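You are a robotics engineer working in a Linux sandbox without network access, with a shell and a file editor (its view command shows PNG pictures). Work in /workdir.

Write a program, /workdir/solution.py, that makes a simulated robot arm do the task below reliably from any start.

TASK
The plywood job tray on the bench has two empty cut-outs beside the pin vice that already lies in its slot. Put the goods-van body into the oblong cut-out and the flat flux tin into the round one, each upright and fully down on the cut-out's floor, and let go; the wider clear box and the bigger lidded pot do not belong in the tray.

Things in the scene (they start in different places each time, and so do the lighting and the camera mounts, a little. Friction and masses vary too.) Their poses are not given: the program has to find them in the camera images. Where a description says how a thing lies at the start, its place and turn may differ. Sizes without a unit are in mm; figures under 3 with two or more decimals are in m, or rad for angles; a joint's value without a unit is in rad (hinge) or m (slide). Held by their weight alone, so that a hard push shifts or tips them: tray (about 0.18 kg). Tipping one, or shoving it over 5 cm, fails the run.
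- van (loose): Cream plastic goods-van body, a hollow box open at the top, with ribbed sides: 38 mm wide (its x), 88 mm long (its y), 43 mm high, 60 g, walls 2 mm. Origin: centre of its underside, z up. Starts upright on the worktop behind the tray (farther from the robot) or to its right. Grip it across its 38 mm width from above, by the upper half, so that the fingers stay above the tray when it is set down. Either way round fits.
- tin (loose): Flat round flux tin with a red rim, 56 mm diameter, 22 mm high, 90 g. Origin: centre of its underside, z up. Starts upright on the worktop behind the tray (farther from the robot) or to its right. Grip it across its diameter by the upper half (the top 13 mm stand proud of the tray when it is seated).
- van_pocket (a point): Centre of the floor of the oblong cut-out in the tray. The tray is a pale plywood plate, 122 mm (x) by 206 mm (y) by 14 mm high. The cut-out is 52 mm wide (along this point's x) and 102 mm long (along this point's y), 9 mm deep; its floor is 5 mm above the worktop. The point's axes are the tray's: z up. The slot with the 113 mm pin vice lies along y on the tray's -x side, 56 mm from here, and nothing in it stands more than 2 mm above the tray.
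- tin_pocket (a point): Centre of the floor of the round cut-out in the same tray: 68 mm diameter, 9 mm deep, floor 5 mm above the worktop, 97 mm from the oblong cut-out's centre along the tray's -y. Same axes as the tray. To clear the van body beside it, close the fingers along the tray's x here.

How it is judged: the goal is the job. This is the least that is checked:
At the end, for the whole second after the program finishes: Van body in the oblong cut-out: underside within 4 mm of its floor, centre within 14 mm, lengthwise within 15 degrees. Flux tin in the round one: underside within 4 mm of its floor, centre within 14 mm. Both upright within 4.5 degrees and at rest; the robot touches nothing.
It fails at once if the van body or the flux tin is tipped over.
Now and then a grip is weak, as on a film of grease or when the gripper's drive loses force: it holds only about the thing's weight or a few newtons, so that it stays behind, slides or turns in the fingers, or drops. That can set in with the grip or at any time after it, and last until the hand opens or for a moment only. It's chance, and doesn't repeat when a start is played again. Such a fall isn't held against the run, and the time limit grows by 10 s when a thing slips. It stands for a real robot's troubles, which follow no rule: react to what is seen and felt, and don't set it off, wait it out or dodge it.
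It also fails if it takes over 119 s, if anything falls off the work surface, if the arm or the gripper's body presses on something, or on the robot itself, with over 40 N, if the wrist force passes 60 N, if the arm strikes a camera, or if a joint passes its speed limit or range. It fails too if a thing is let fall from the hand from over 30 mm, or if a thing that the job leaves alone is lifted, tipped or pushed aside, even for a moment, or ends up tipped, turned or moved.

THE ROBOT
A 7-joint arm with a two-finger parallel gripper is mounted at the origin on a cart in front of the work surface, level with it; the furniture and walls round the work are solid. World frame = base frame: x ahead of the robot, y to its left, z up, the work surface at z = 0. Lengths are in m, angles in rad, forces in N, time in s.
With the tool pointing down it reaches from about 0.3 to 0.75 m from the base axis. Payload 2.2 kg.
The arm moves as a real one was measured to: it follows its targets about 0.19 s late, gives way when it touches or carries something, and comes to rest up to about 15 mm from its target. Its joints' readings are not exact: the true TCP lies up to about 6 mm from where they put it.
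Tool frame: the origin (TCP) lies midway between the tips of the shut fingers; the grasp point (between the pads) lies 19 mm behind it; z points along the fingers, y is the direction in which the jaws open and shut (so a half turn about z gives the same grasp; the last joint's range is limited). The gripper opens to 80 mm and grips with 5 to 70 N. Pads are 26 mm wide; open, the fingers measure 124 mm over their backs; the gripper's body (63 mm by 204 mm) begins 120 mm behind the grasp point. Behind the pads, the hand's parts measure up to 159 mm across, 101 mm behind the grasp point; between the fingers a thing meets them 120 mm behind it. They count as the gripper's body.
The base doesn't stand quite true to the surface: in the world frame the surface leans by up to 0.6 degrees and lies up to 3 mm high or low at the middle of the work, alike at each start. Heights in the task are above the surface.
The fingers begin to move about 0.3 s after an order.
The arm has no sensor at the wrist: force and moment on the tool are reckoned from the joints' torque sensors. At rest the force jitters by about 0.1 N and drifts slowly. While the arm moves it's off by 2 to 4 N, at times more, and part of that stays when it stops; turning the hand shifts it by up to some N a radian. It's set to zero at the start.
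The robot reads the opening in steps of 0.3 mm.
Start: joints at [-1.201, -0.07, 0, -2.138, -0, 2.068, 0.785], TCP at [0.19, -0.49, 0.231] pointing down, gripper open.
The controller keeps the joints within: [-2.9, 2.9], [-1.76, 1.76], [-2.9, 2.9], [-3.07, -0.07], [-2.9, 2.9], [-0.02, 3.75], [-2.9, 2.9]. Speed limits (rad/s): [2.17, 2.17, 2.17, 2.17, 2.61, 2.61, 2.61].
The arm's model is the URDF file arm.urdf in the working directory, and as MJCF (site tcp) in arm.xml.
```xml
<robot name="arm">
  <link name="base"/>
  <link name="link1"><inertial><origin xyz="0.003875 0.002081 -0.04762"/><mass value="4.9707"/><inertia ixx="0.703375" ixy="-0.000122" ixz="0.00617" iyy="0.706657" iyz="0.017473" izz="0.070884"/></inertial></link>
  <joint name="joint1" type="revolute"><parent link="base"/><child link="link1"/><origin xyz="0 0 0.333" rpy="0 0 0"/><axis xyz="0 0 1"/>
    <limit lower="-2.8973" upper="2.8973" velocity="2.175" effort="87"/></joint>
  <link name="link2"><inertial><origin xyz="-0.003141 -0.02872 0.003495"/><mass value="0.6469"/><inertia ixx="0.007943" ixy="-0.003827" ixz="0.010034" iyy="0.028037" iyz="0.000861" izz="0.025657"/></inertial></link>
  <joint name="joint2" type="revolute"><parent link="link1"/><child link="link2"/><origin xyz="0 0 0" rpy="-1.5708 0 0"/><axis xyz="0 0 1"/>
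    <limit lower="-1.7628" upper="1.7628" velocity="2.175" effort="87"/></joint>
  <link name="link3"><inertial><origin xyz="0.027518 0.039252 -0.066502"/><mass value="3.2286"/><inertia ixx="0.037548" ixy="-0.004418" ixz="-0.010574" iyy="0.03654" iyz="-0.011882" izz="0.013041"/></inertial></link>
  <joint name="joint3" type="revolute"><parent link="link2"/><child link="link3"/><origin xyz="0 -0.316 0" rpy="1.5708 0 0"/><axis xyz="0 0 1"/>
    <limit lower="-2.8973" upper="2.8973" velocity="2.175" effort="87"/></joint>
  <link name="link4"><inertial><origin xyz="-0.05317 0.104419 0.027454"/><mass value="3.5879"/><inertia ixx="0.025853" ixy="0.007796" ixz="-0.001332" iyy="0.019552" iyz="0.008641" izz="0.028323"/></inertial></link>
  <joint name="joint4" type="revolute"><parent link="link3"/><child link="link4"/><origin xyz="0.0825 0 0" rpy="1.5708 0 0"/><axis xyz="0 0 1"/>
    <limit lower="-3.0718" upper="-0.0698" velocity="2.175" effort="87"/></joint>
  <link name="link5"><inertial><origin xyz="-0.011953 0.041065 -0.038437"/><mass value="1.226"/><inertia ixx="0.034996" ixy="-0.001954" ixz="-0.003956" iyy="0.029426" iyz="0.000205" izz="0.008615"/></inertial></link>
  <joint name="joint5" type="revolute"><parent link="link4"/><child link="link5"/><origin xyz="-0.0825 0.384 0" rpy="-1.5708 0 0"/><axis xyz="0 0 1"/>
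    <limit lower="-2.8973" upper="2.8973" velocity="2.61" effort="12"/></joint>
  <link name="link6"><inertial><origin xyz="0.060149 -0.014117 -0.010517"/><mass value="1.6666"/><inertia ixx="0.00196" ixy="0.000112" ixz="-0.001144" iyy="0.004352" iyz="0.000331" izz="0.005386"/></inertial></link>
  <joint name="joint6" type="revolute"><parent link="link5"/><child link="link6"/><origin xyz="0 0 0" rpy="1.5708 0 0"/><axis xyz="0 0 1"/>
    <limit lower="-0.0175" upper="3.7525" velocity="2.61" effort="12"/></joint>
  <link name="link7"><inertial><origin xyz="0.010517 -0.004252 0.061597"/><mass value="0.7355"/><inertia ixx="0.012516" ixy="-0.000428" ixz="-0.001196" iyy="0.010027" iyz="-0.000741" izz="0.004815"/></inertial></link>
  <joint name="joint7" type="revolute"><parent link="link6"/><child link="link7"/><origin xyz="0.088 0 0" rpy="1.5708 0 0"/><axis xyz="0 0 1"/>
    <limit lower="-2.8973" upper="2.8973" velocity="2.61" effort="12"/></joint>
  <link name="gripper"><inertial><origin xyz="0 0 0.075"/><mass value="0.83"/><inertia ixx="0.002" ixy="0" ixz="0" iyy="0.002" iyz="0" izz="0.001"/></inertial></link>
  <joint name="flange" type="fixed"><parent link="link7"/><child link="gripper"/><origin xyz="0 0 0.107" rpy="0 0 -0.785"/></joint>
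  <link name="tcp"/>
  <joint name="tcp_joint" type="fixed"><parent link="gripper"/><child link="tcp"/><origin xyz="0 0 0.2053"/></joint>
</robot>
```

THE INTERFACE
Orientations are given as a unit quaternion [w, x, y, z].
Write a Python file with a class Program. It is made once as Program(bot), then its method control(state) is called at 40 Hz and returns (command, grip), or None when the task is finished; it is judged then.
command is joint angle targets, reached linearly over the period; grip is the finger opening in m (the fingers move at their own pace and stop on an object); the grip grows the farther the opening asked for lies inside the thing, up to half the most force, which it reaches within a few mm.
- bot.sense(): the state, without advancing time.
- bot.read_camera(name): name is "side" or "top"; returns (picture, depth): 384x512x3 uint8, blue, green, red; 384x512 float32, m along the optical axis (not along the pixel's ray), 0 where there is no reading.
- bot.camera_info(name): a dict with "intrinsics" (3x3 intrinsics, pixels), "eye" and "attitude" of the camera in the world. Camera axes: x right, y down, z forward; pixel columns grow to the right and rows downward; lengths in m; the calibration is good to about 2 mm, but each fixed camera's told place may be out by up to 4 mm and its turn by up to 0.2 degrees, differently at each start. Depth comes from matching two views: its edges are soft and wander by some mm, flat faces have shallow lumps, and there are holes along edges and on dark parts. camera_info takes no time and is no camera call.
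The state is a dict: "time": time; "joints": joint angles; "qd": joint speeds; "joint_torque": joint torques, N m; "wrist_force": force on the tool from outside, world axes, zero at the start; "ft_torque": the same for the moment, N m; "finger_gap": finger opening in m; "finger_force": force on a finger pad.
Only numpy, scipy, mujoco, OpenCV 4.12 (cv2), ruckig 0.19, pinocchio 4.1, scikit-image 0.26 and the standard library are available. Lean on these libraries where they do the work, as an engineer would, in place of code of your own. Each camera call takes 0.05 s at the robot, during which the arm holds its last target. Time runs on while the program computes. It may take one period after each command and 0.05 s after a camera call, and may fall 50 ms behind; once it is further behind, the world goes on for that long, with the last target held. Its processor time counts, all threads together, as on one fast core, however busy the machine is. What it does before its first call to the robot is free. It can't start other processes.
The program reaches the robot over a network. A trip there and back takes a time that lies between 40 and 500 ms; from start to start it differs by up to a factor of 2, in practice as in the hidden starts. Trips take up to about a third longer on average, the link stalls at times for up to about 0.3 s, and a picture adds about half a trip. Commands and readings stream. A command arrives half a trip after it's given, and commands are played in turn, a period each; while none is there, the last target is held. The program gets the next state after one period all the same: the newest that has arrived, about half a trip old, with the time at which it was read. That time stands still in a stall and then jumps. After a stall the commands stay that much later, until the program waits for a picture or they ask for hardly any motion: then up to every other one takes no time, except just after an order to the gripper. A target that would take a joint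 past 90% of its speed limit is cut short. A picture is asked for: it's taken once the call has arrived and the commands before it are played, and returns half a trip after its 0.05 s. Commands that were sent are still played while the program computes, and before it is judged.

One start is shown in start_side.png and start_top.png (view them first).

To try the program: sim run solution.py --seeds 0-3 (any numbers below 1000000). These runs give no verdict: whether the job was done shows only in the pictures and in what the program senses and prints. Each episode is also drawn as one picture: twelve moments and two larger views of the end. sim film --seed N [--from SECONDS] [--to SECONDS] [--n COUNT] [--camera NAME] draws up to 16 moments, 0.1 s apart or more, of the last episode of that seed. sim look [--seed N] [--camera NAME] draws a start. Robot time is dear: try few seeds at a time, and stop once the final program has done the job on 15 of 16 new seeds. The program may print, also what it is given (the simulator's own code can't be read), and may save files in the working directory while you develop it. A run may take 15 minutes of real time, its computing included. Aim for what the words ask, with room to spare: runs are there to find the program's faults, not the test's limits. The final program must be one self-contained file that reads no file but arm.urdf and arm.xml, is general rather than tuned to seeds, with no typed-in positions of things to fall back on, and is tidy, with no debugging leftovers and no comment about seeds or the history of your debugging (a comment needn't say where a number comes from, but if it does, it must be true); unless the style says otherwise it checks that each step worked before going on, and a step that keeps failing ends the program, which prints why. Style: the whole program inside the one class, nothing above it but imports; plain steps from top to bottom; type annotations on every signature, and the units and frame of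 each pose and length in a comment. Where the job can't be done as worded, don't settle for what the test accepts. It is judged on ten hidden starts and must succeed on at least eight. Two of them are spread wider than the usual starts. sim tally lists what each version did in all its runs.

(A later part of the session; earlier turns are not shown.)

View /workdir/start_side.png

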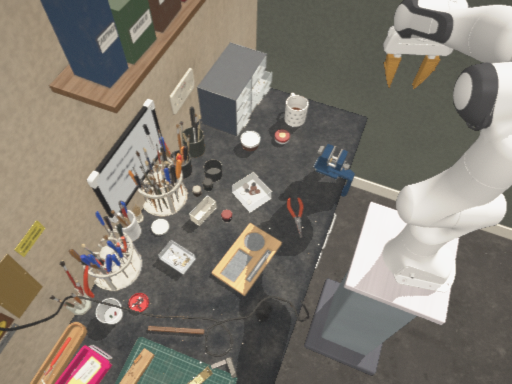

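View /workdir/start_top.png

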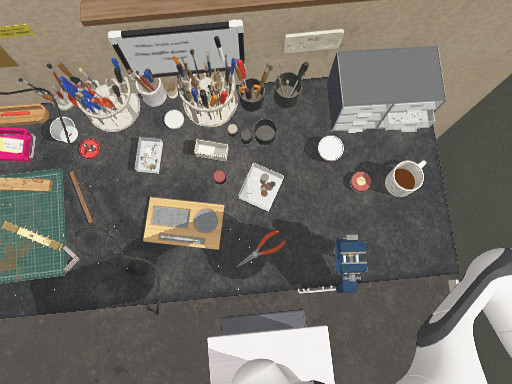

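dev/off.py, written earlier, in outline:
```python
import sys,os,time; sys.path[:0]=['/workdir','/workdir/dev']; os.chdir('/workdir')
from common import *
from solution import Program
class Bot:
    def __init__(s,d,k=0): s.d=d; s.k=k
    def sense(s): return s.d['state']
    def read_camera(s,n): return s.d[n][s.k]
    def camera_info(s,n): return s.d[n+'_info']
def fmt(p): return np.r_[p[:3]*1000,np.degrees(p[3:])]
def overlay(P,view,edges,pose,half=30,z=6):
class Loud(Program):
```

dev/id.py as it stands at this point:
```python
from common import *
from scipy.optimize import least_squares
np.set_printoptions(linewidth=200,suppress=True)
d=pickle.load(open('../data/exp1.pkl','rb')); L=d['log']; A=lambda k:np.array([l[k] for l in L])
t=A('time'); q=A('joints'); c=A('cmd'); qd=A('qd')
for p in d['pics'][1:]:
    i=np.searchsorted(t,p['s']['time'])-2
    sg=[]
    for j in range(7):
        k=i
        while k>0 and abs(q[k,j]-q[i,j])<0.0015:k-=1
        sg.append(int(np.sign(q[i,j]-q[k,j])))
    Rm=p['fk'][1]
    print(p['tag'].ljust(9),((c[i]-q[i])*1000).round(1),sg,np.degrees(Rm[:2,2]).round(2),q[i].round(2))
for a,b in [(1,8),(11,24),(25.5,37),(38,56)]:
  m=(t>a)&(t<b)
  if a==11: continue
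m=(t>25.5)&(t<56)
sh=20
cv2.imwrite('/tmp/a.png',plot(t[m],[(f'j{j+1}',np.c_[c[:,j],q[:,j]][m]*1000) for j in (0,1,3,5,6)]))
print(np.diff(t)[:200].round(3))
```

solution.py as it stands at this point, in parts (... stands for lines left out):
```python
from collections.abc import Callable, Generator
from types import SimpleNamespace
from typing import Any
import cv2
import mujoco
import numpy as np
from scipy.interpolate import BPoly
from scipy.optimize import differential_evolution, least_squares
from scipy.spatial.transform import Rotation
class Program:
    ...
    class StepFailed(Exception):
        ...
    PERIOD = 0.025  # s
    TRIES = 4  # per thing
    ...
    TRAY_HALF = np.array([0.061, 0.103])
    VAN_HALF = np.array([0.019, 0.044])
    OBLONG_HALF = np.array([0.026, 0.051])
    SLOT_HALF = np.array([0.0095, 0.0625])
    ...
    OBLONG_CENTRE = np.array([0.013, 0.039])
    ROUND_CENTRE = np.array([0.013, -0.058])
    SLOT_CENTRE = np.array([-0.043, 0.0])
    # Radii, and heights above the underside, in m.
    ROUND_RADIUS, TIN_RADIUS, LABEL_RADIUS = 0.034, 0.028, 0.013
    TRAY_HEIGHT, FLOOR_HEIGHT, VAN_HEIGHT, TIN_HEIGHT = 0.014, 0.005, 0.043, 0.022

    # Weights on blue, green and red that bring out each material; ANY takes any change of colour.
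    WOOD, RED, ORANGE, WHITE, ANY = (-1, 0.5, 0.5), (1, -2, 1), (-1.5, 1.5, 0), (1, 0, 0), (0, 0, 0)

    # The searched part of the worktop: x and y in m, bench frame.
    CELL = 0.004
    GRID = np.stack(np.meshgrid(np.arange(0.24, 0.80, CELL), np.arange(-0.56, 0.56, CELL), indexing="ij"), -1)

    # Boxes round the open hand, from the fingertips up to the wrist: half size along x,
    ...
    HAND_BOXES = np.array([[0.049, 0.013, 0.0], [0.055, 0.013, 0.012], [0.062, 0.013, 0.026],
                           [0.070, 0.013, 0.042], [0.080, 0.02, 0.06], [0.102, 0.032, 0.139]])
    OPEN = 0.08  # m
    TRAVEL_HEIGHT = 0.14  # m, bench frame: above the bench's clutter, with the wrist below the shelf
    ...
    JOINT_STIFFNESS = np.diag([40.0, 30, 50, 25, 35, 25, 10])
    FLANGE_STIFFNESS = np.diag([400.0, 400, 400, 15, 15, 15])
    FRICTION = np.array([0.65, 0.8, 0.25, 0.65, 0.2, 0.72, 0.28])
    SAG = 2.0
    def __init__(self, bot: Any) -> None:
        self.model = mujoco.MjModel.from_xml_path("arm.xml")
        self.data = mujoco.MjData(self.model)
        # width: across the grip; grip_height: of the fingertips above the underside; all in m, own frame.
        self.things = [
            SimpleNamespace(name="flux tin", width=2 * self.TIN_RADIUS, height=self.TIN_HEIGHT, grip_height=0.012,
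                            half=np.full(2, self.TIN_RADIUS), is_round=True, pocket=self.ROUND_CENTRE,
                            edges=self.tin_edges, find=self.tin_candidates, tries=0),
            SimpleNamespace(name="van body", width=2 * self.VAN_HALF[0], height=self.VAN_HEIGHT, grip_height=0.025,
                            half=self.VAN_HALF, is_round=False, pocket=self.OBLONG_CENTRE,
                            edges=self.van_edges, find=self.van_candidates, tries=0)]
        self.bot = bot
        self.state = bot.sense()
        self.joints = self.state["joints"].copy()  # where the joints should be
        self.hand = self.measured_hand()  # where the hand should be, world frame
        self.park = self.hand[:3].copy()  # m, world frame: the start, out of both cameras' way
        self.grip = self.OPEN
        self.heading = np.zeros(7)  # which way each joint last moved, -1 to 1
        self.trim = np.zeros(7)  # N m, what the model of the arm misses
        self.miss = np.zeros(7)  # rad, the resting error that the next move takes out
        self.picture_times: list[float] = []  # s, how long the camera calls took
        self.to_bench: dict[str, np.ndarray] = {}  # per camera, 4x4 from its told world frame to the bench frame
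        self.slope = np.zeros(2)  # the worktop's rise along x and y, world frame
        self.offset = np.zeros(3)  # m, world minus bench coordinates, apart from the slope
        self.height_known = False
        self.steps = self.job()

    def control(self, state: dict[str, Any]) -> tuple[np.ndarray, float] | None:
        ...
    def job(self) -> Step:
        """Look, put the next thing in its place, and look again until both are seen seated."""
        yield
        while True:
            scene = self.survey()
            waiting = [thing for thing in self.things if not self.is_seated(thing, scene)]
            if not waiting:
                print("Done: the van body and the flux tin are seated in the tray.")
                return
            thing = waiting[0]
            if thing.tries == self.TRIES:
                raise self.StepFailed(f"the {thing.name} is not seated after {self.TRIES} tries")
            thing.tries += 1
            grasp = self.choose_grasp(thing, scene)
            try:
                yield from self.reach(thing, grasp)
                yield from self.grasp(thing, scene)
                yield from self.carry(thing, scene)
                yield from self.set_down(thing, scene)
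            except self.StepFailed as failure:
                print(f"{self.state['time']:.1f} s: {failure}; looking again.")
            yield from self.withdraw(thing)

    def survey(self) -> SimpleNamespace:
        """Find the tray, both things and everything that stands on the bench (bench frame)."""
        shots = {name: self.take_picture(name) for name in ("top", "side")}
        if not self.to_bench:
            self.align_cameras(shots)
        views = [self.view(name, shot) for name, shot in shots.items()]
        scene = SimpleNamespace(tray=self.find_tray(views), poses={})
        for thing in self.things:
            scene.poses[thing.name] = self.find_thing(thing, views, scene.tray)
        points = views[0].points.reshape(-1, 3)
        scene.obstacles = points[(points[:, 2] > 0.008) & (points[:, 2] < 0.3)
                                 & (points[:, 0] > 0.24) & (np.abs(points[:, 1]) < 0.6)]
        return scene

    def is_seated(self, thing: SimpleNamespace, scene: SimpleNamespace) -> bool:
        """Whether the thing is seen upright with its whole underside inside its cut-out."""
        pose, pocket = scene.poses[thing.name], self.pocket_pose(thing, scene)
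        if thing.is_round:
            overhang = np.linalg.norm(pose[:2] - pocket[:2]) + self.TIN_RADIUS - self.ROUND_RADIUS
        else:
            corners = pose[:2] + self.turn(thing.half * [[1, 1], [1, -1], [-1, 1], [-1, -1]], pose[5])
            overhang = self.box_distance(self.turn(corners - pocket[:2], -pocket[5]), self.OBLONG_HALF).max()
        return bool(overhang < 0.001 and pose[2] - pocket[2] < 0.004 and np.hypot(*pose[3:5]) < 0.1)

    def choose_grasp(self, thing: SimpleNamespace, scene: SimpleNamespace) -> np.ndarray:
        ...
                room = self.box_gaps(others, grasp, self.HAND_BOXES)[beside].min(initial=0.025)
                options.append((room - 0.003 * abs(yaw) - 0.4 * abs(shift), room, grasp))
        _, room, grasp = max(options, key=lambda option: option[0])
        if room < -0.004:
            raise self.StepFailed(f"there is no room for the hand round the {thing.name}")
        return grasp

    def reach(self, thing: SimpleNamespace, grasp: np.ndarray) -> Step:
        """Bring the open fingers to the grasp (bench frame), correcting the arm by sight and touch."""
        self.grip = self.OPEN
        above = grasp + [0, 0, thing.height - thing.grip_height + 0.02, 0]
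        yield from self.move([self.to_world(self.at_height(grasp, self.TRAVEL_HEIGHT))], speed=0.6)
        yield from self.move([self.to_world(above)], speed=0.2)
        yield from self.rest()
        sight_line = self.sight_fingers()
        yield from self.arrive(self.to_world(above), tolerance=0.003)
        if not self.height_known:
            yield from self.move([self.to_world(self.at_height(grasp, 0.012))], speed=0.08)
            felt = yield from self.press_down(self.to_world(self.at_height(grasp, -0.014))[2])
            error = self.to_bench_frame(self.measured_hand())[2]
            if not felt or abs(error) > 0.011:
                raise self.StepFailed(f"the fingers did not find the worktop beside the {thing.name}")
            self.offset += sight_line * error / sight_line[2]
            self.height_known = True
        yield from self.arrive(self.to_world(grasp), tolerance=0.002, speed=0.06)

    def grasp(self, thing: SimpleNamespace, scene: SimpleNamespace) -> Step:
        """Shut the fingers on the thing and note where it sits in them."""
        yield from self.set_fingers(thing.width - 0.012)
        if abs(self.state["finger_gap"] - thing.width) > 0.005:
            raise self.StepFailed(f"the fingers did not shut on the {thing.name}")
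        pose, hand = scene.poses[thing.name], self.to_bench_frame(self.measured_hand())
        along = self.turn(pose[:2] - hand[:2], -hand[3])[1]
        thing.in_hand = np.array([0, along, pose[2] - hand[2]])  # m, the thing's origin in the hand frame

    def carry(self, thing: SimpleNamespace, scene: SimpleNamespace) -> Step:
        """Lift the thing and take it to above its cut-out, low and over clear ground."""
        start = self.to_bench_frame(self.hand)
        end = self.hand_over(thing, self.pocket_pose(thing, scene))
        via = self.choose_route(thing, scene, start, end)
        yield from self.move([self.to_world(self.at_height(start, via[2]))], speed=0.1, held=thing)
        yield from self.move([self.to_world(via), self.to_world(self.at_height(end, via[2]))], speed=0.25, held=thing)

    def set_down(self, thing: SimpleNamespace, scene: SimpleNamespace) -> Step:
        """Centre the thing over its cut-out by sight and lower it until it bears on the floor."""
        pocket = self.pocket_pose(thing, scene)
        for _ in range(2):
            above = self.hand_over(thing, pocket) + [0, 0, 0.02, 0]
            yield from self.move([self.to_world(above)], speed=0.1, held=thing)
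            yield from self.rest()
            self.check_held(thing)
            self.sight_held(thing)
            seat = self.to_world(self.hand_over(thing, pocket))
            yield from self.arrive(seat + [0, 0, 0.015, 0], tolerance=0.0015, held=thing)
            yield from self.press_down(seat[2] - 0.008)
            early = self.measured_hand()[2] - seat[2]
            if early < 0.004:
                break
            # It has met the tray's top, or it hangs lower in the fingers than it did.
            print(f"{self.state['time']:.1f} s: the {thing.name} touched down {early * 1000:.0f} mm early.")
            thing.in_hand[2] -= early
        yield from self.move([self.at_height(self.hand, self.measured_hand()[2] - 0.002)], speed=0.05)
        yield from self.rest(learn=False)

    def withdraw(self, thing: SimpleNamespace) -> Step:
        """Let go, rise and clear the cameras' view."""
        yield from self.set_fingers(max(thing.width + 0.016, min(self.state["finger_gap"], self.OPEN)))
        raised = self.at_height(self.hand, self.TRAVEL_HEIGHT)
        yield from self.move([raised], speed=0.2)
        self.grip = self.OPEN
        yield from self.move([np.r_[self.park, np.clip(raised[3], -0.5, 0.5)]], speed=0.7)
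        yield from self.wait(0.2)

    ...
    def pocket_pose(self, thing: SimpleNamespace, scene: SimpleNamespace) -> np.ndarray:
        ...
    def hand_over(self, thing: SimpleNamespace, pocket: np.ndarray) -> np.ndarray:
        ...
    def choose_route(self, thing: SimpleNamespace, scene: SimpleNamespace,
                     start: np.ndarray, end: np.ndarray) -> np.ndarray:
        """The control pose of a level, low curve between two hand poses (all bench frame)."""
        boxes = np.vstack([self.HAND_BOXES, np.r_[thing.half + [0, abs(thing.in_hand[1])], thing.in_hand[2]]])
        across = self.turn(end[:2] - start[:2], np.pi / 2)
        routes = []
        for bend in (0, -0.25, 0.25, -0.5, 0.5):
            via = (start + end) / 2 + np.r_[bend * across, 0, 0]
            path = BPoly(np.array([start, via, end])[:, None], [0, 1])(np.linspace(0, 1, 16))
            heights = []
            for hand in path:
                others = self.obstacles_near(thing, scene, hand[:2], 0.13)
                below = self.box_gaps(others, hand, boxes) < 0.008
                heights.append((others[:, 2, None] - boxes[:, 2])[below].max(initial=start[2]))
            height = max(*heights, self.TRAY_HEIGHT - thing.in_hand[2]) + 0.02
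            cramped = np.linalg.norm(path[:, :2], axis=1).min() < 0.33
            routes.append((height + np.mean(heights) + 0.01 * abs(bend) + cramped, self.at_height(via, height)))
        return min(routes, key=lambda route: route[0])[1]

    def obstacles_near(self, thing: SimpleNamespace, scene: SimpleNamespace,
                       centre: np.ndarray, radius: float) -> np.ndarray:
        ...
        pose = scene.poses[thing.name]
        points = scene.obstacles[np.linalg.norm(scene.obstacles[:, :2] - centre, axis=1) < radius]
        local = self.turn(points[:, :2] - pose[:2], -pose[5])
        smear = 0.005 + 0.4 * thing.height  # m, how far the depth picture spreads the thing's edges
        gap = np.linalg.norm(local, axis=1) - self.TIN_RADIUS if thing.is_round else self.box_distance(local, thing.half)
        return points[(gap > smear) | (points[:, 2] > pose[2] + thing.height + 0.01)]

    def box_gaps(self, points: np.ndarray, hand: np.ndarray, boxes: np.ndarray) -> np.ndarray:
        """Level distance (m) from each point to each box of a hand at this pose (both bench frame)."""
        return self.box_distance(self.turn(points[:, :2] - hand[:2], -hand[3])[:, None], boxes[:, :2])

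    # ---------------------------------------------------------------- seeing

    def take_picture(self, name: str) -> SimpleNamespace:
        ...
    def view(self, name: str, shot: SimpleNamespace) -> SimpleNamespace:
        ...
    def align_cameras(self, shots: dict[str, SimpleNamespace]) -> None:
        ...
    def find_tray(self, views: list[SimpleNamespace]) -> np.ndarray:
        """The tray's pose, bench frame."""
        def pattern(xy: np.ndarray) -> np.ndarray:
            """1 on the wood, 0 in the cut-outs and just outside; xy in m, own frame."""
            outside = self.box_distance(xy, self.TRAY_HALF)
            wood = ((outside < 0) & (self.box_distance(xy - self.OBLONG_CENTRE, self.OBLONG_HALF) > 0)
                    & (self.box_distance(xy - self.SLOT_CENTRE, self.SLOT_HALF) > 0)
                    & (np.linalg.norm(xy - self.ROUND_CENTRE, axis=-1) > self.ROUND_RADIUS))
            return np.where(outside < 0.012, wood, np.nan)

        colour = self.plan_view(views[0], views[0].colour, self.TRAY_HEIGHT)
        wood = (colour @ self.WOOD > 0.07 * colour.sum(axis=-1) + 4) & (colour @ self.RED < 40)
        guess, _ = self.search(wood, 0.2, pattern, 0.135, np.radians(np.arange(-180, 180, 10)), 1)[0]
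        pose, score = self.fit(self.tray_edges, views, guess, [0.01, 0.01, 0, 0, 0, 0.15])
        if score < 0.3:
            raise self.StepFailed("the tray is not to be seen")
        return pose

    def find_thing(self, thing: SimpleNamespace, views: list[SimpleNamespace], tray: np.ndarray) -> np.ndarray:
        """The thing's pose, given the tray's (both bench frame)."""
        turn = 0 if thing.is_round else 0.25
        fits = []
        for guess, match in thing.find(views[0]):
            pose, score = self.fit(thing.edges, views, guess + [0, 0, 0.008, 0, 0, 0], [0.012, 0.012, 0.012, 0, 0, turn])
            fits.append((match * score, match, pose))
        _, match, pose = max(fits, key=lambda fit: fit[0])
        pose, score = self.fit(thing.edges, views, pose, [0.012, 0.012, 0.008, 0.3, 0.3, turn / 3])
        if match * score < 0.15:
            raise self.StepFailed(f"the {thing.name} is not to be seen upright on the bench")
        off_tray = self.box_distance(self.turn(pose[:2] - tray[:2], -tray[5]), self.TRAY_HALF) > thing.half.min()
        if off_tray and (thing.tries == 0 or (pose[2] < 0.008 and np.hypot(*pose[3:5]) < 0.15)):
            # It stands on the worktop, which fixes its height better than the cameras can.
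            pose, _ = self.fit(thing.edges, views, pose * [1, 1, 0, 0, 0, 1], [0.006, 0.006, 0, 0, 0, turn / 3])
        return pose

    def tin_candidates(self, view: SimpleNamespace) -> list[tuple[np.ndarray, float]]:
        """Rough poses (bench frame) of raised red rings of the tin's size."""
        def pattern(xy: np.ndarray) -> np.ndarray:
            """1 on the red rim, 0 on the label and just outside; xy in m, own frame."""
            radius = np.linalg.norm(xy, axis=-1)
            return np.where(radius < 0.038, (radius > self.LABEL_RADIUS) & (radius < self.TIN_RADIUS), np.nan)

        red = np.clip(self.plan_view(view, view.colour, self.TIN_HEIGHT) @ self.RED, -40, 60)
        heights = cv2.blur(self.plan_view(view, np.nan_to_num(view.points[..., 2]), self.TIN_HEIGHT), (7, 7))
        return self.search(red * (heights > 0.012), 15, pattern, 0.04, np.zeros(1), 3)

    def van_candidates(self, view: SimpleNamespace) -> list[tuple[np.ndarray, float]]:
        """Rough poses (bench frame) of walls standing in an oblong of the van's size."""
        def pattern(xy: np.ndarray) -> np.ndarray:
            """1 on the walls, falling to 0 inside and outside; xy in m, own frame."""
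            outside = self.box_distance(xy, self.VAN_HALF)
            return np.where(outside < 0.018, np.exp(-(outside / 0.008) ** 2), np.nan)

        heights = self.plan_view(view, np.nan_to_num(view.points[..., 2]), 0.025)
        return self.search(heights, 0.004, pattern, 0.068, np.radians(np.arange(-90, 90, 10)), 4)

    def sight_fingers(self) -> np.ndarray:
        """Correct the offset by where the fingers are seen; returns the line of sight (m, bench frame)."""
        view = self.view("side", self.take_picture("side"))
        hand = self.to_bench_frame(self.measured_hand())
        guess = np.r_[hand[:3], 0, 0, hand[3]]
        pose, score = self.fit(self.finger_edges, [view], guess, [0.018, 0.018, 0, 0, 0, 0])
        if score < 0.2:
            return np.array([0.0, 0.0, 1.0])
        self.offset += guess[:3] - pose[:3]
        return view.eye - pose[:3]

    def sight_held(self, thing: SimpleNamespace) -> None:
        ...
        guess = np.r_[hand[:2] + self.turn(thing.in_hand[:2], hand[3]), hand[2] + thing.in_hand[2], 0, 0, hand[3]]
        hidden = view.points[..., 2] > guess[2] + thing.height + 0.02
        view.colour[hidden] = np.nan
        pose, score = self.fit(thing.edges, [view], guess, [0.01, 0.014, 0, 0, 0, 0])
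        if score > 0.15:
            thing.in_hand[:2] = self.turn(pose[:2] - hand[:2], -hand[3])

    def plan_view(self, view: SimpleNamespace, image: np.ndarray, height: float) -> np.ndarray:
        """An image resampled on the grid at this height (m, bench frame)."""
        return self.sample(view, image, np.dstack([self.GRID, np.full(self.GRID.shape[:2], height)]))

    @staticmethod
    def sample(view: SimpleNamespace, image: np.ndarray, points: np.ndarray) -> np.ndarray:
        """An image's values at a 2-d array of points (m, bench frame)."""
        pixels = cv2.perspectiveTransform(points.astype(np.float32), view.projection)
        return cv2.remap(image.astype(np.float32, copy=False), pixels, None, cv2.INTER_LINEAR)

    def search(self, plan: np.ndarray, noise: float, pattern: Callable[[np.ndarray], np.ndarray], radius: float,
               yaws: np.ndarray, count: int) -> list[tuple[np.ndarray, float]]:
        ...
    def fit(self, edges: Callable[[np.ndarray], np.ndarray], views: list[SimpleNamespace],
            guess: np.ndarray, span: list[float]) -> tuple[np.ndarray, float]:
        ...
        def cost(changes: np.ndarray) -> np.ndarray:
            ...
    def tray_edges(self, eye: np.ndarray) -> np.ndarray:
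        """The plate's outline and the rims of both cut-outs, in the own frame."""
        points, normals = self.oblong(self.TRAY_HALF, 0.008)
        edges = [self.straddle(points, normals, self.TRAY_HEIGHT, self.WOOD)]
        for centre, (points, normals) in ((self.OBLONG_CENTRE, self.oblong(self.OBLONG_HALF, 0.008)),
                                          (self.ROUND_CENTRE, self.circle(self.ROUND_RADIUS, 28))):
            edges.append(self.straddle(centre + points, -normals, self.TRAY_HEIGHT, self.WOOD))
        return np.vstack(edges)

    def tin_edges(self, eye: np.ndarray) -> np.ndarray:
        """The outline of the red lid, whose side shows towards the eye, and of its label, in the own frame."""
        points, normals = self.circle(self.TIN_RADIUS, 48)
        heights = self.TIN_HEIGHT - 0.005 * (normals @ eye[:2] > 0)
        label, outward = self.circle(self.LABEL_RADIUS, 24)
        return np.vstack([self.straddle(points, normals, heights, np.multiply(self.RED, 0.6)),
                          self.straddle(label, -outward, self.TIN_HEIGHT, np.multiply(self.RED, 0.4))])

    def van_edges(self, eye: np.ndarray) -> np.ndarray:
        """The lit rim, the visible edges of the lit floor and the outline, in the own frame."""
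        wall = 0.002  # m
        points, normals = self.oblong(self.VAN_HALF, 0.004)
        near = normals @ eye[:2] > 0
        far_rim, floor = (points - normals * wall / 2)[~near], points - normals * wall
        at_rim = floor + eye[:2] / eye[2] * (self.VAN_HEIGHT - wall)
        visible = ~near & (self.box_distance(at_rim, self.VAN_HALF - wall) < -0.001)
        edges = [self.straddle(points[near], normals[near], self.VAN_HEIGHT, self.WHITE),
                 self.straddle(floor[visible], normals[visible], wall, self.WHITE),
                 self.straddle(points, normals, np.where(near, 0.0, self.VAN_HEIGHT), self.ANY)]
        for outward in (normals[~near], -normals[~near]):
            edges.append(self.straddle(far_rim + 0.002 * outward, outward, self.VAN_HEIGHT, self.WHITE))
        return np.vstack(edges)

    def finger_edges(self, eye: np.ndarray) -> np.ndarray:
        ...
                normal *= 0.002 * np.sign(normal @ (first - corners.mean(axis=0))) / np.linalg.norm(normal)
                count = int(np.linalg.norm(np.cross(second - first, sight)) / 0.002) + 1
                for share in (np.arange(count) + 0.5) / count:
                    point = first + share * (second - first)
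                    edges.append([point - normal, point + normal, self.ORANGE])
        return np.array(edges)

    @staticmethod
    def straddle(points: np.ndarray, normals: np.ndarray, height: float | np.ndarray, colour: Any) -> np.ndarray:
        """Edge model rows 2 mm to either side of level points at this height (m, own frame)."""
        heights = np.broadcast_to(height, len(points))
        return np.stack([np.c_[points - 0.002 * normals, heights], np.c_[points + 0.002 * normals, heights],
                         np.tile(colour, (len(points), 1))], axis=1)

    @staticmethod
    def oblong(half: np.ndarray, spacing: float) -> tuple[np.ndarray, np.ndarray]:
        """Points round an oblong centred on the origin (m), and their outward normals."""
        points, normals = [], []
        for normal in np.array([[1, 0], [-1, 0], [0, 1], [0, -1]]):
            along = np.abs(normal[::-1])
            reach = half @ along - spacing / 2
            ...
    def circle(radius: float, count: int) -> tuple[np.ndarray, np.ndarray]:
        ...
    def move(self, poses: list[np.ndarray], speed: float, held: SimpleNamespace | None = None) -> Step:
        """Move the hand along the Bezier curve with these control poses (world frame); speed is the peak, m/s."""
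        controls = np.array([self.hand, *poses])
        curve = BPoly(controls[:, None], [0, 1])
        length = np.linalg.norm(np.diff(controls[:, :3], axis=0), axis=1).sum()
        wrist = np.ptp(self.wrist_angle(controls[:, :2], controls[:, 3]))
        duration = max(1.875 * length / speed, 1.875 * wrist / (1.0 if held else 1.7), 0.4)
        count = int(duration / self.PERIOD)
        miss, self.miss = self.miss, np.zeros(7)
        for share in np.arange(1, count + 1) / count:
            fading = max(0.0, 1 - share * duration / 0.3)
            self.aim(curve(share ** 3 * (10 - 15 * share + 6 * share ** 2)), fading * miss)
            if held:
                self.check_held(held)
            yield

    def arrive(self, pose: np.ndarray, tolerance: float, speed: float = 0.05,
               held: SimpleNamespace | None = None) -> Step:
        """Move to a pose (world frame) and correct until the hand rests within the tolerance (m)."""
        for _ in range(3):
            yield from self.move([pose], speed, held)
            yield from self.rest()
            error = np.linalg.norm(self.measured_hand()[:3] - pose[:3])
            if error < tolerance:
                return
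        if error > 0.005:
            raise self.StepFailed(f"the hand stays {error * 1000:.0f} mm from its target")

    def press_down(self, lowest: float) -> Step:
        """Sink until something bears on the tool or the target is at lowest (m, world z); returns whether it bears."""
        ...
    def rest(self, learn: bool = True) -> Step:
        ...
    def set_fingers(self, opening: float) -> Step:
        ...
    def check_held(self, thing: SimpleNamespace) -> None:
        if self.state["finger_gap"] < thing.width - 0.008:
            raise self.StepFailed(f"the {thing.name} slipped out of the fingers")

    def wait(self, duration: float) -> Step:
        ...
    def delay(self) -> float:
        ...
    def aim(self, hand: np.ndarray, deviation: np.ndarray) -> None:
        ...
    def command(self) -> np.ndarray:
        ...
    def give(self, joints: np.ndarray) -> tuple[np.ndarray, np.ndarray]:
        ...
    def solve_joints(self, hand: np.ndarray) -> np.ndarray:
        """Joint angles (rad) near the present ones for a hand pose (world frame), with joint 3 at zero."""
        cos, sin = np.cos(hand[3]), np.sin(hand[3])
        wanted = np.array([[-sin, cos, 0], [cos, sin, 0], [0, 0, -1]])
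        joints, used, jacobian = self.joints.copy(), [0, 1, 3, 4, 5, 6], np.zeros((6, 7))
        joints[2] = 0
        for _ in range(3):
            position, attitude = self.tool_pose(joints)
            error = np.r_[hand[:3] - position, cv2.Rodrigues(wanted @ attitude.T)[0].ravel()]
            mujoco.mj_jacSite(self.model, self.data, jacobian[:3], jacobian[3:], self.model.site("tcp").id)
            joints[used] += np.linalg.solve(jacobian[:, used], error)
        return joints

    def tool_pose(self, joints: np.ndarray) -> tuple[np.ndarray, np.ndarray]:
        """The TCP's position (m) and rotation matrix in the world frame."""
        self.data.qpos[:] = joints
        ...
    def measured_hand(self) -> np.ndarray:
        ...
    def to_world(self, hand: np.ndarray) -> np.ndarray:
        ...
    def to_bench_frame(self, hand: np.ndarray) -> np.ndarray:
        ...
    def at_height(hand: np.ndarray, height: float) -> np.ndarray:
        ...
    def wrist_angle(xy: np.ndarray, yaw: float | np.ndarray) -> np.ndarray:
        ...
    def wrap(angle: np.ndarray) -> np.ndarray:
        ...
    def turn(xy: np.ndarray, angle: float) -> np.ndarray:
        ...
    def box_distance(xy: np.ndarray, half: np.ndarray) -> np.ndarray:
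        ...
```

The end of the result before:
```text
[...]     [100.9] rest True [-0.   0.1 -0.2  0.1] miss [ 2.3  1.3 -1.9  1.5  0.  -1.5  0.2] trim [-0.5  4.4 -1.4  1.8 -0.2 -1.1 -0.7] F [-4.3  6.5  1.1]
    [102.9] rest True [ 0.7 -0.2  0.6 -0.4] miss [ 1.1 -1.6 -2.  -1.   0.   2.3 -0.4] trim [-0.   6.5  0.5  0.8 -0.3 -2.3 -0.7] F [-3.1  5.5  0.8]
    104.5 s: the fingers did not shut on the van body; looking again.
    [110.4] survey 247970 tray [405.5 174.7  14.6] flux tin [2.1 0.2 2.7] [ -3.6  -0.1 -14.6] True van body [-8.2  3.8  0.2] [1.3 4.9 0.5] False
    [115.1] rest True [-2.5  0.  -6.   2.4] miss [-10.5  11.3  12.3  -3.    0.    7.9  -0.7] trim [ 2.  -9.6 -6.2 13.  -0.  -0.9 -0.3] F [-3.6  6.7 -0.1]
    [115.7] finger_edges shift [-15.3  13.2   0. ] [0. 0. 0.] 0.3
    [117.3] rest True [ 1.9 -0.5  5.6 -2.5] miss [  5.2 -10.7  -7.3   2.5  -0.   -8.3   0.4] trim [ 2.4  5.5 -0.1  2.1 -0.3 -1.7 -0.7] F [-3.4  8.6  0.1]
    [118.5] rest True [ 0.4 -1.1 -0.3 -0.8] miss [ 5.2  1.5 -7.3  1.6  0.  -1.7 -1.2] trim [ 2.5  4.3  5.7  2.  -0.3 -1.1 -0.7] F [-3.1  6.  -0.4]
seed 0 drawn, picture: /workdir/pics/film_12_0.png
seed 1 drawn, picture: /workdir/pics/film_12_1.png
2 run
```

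```bash
cd /workdir/dev; cat > h.py <<'E'
from off import *
def mk(r,i):
    n,pic,s=r['pics'][i]; P=Program(Bot({'state':s,n:[pic],n+'_info':r['info'][n]})); P.to_bench=r['to_bench']; P.slope=r['slope']; P.offset=r['offset'].copy()
    v=P.view(n,P.take_picture(n)); return P,v
def sheet(ims,n,f='/tmp/a.png'):
    while len(ims)%n: ims.append(ims[0]*0)
    cv2.imwrite(f,np.vstack([np.hstack(ims[i:i+n]) for i in range(0,len(ims),n)]))
if __name__=='__main__':
  ims=[]
  for id in sys.argv[1:]:
    r=pickle.load(open(f'data/run_{id}.pkl','rb'))
    for name,nv,i,g,sp,p,sc,t in r['fits']:
        if nv==1 and 'tray' not in name:
            P,v=mk(r,i); im=overlay(P,v,getattr(P,name),p,25,7); cv2.putText(im,f'{id} {t:.0f}s {sc:.2f}',(4,14),0,0.5,(0,255,255)); ims.append(im)
  sheet(ims,5)
E
ls ../data/run*; python h.py 245736
```

View /tmp/a.png

```bash
cd /workdir; sim film --seed 1 --from 47 --to 58 --n 6 --camera side
```

```text
../data/run_245736.pkl
```

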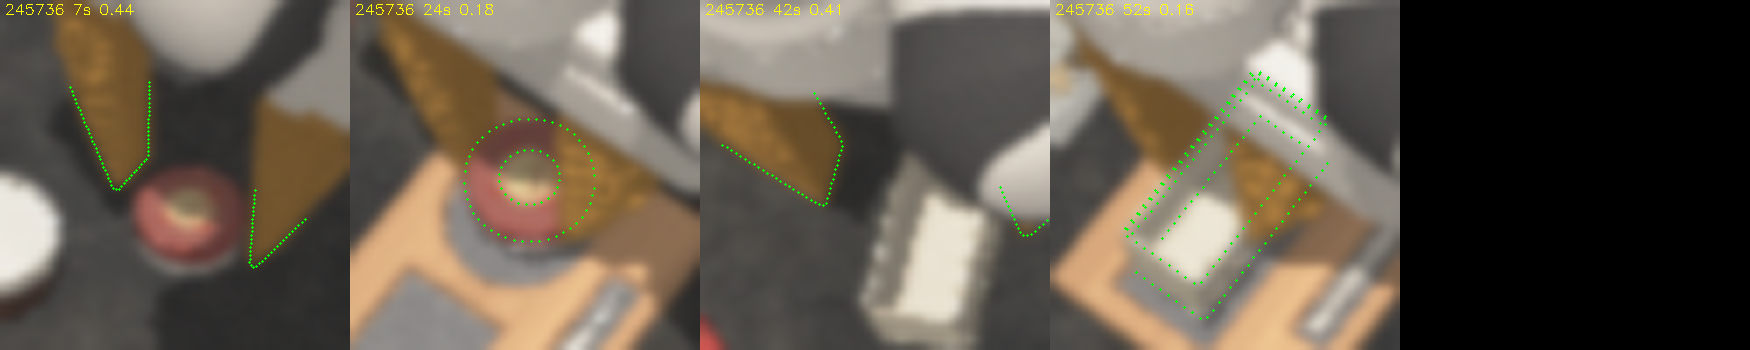

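```text
picture: /workdir/pics/part_0_1.png
```

```bash
cd /workdir; python - <<'E'
s=open('solution.py').read()
def rep(a,b):
    global s
    assert a in s,a
    s=s.replace(a,b)
def between(a,b,new):
    global s
    i=s.index(a); j=s.index(b,i); s=s[:i]+new+s[j:]
rep("find=self.tin_candidates, tries=0)","find=self.tin_candidates, tries=0, felt_floor=False)")
rep("find=self.van_candidates, tries=0)","find=self.van_candidates, tries=0, felt_floor=False)")
rep("        self.height_known = False\n","        self.tray_offset: np.ndarray | None = None  # m, its x and y at the tray, once learnt\n        self.height_known = False\n")
between("        yield\n        while True:\n            scene = self.survey()","    def survey",'''        scene = self.survey()
        while waiting := [thing for thing in self.things if not self.is_seated(thing, scene)]:
            thing = waiting[0]
            if thing.tries == self.TRIES:
                raise self.StepFailed(f"the {thing.name} is not seated after {self.TRIES} tries")
            thing.tries += 1
            thing.felt_floor = placed = False
            grasp = self.choose_grasp(thing, scene)
            try:
                yield from self.reach(thing, scene, grasp)
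                yield from self.grasp(thing, scene)
                yield from self.carry(thing, scene)
                yield from self.set_down(thing, scene)
                placed = True
            except self.StepFailed as failure:
                print(f"{self.state['time']:.1f} s: {failure}; looking again.")
            yield from self.withdraw(thing)
            aimed_at = self.pocket_pose(thing, scene)
            scene = self.survey()
            if placed:
                self.tray_offset = self.offset[:2] - np.clip((scene.poses[thing.name] - aimed_at)[:2], -0.007, 0.007)
                self.offset[:2] = self.tray_offset
        print("Done: the van body and the flux tin are seated in the tray.")

''')
between("        points = views[0].points.reshape(-1, 3)","        return scene",'''        points = views[0].points.reshape(-1, 3)
        points = points[(points[:, 2] > 0.008) & (points[:, 2] < 0.3) & (points[:, 0] > 0.24) & (np.abs(points[:, 1]) < 0.6)]
        is_tray = (self.tray_distance(points[:, :2], scene.tray) < 0.008) & (points[:, 2] < self.TRAY_HEIGHT + 0.007)
        scene.obstacles = points[~is_tray]
''')
rep("        return bool(overhang < 0.001 and pose[2] - pocket[2] < 0.004 and np.hypot(*pose[3:5]) < 0.1)",
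"""        # Limits in m, m and rad; the cameras get the benefit of the doubt if the hand felt the floor.
        limits = (0.002, 0.006, 0.14) if thing.felt_floor else (0.0, 0.003, 0.075)
        return bool(np.less((overhang, pose[2] - pocket[2], np.hypot(*pose[3:5])), limits).all())""")
between("    def reach(","        if not self.height_known",'''    def reach(self, thing: SimpleNamespace, scene: SimpleNamespace, grasp: np.ndarray) -> Step:
        """Bring the open fingers to the grasp (bench frame), correcting the arm by sight and touch."""
        top = grasp[2] - thing.grip_height + thing.height
        yield from self.move([self.to_world(self.at_height(grasp, self.TRAVEL_HEIGHT))], speed=0.6)
        yield from self.move([self.to_world(self.at_height(grasp, top + 0.028))], speed=0.18)
        yield from self.rest(learn=False)
        sight_line = self.sight_fingers(scene.tray)
        yield from self.arrive(self.to_world(self.at_height(grasp, top + 0.01)), tolerance=0.0035)
''')
between("        yield from self.set_fingers(thing.width - 0.012)","        pose, hand = scene",'''        for _ in range(3):
            yield from self.set_fingers(thing.width - 0.016)
            if abs(self.state["finger_gap"] - thing.width + 0.002) > 0.006:
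                raise self.StepFailed(f"the fingers did not shut on the {thing.name}")
            if self.state["finger_force"] > 15:
                break
            print(f"{self.state['time']:.1f} s: the grip on the {thing.name} is weak; gripping again.")
            yield from self.set_fingers(thing.width + 0.012)
        else:
            raise self.StepFailed(f"the grip on the {thing.name} stays weak")
''')
rep("thing.width - 0.008:","thing.width - 0.01:")
rep("        start = self.to_bench_frame(self.hand)\n","        if self.tray_offset is not None:\n            self.offset[:2] = self.tray_offset\n        start = self.to_bench_frame(self.hand)\n")
between('        """Centre the thing over its cut-out by sight',"            # It has met",'''        """Centre the thing over its cut-out and lower it until it bears on the floor."""
        pocket = self.pocket_pose(thing, scene)
        for attempt in range(2):
            if thing.is_round:
                # The red lid shows well between the fingers. The van is half hidden there, so it
                # relies on the offset that placing the tin has taught.
                yield from self.move([self.to_world(self.hand_over(thing, pocket)) + [0, 0, 0.02, 0]], 0.08, thing)
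                yield from self.rest()
                self.check_held(thing)
                self.sight_held(thing)
            seat = self.to_world(self.hand_over(thing, pocket))
            yield from self.arrive(seat + [0, 0, 0.016, 0], tolerance=0.0015, held=thing)
            yield from self.press_down(seat[2] - 0.008)
            self.check_held(thing)
            early = self.measured_hand()[2] - seat[2]
            if early < 0.003:
                thing.felt_floor = attempt == 0
                break
''')
rep("        yield from self.wait(0.2)\n","")
rep("""                heights.append((others[:, 2, None] - boxes[:, 2])[below].max(initial=start[2]))""","""                tops = others[:, 2] + np.minimum(0.5 * others[:, 2], 0.015)  # thin walls read low in the depth
                heights.append((tops[:, None] - boxes[:, 2])[below].max(initial=start[2]))""")
rep("height = max(*heights, self.TRAY_HEIGHT - thing.in_hand[2]) + 0.02","height = max(max(heights) + 0.015, self.TRAY_HEIGHT + 0.02 - thing.in_hand[2])")
rep("self.box_distance(self.turn(pose[:2] - tray[:2], -tray[5]), self.TRAY_HALF) > thing.half.min()","self.tray_distance(pose[:2], tray) > thing.half.min()")
rep("    def box_gaps(",'''    def tray_distance(self, xy: np.ndarray, tray: np.ndarray) -> np.ndarray:
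        """Signed level distance (m) from points to a tray at this pose (both bench frame)."""
        return self.box_distance(self.turn(xy - tray[:2], -tray[5]), self.TRAY_HALF)

    def box_gaps(''')
between("    def sight_fingers(","    def plan_view",'''    def sight_fingers(self, tray: np.ndarray) -> np.ndarray:
        """Correct the offset by where the fingers are seen; returns the line of sight (m, bench frame)."""
        view = self.view("side", self.take_picture("side"))
        hand = self.to_bench_frame(self.measured_hand())
        # Shaded plywood has the fingers' colour, so pixels that look towards the tray do not count.
        rays = view.points - view.eye
        behind = view.eye[:2] + rays[..., :2] * (self.TRAY_HEIGHT / 2 - view.eye[2]) / rays[..., 2:]
        view.colour[~(self.tray_distance(behind, tray) > 0.008) & np.isfinite(rays[..., 2])] = np.nan
        guess = np.r_[hand[:3], 0, 0, hand[3]]
        pose, score = self.fit(self.finger_edges, [view], guess, [0.018, 0.018, 0, 0, 0, 0])
        if score < 0.2:
            return np.array([0.0, 0.0, 1.0])
        self.offset += guess[:3] - pose[:3]
        return view.eye - pose[:3]

    def sight_held(self, thing: SimpleNamespace) -> None:
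        """Correct the offset by where the held thing is seen."""
        view = self.view("side", self.take_picture("side"))
        hand = self.to_bench_frame(self.measured_hand())
        guess = np.r_[hand[:2] + self.turn(thing.in_hand[:2], hand[3]), hand[2] + thing.in_hand[2], 0, 0, hand[3]]
        pose, score = self.fit(thing.edges, [view], guess, [0.012, 0.012, 0, 0, 0, 0])
        if score > 0.1:
            self.offset += guess[:3] - pose[:3]

''')
between("        wrist = np.ptp(","        count = int(duration",'''        path = curve(np.linspace(0, 1, 21))
        angles = np.c_[np.arctan2(path[:, 1], path[:, 0]), self.wrist_angle(path[:, :2], path[:, 3])]
        sweep = 20 * np.abs(np.diff(angles, axis=0)).max(axis=0)  # rad, of the first and the last joint
        duration = max(1.875 * max(length / speed, *(sweep / ([1.0, 1.0] if held else [1.35, 1.6]))), 0.4)
''')
between("        points, normals = self.oblong(self.TRAY_HALF, 0.008)","    def van_edges",'''        points, normals = self.oblong(self.TRAY_HALF, 0.008)
        edges = [self.straddle(points, normals, self.TRAY_HEIGHT, self.WOOD, self.TRAY_HEIGHT * (normals @ eye[:2] > 0))]
        for centre, (points, normals) in ((self.OBLONG_CENTRE, self.oblong(self.OBLONG_HALF, 0.008)),
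                                          (self.ROUND_CENTRE, self.circle(self.ROUND_RADIUS, 28))):
            wall = (self.TRAY_HEIGHT - self.FLOOR_HEIGHT) * (normals @ eye[:2] < 0)
            edges.append(self.straddle(centre + points, -normals, self.TRAY_HEIGHT, self.WOOD, wall))
        return np.vstack(edges)

    def tin_edges(self, eye: np.ndarray) -> np.ndarray:
        """The outline of the red lid, whose side shows towards the eye, and of its label, in the own frame."""
        points, normals = self.circle(self.TIN_RADIUS, 48)
        label, outward = self.circle(self.LABEL_RADIUS, 24)
        return np.vstack([self.straddle(points, normals, self.TIN_HEIGHT, self.RED, 0.008 * (normals @ eye[:2] > 0)),
                          self.straddle(label, -outward, self.TIN_HEIGHT, self.RED)])

''')
between("    def straddle(","    @staticmethod\n    def oblong",'''    def straddle(points: np.ndarray, normals: np.ndarray, height: float | np.ndarray,
                 colour: tuple[float, ...], wall: float | np.ndarray = 0.0) -> np.ndarray:
        """Edge model rows 2 mm to either side of points at this height, past any wall seen below them (m, own frame)."""
        heights = np.broadcast_to(height, len(points))
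        return np.stack([np.c_[points - 0.002 * normals, heights], np.c_[points + 0.002 * normals, heights - wall],
                         np.tile(colour, (len(points), 1))], axis=1)

''')
rep("(1, -2, 1), (-1.5","(0.6, -1.2, 0.6), (-1.5"); rep("colour @ self.RED < 40","colour @ self.RED < 24"); rep("@ self.RED, -40, 60)","@ self.RED, -25, 35)"); rep("(heights > 0.012), 15,","(heights > 0.012), 9,")
open('solution.py','w').write(s)
w=open('dev/wrap.txt').read()
w=w.replace("if r is None: pickle.dump","if r is None or (st['time']>114 and not hasattr(s,'sv') and not setattr(s,'sv',1)): pickle.dump")
open('dev/wrap.txt','w').write(w)
E
cat > dev/k.py <<'E'
from h import *
import inspect, textwrap, solution
def variant(name,old,new):
    src=textwrap.dedent(inspect.getsource(getattr(Program,name))); assert old in src; ns=dict(vars(solution)); exec(src.replace(old,new),ns); return ns[name]
S=[]
for d in load():
    P=Program(Bot(d)); sc=P.survey(); vs=[P.view(n,P.take_picture(n)) for n in ('top','side')]; S.append((P,sc,vs))
print('van',np.array([fmt(P.fit(P.van_edges,vs,sc.poses['van body'],[.006,.006,.008,.3,.3,.05])[0])[2:5] for P,sc,vs in S]).T)
for lid in [0,0.004,0.008,0.012]:
    f=variant('tin_edges','0.008',str(lid)); r=[]
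    for P,sc,vs in S:
        p,s=P.fit(lambda e:f(P,e),vs,sc.poses['flux tin'],[.006,.006,.008,.3,.3,0]); r.append(np.r_[fmt(p)[2:5],s*100])
    print(lid,np.mean(r,0),np.std(r,0))
r=pickle.load(open('data/run_245736.pkl','rb')); pc=r['pics']
def B(i): return Bot({'state':pc[i][2],'top':[pc[i][1]],'side':[pc[i+1][1]],'top_info':r['info']['top'],'side_info':r['info']['side']})
P=Program(B(0)); P.survey()
for i in [i for i in range(1,len(pc)) if pc[i][0]=='top']:
    P.bot=B(i); sc=P.survey()
    for th in P.things: print(fmt(sc.poses[th.name]-P.pocket_pose(th,sc)))
E
cd dev; python k.py
```

```text
van [[-0.9 -0.5 -1.4  1.  -2.7  2.9  1.2 -1. ]
 [ 1.8  1.6  1.6  0.3  0.5  1.  -1.2 -0.5]
 [-0.3  1.5 -0.7 -0.2 -0.1 -0.4  0.   0.2]]
0 [-3.1 -5.6 -4.1 51.3] [2.4 2.9 1.4 3.5]
0.004 [-2.5 -3.  -0.2 53.6] [2.2 1.1 1.2 3.4]
0.008 [-2.3 -1.3  1.8 55.6] [2.5 1.2 1.4 3.1]
0.012 [-1.7 -0.   3.4 57.1] [2.4 1.1 1.6 2.8]
[-0.4  1.1 -1.1 -0.8  2.4 16.6]
[124.2 111.9  -5.    0.   -0.   27. ]
[-0.7  0.9 -0.8 -1.3  1.8 16.7]
[ 2.8  2.3 -3.7  2.6 -2.   0.2]
```

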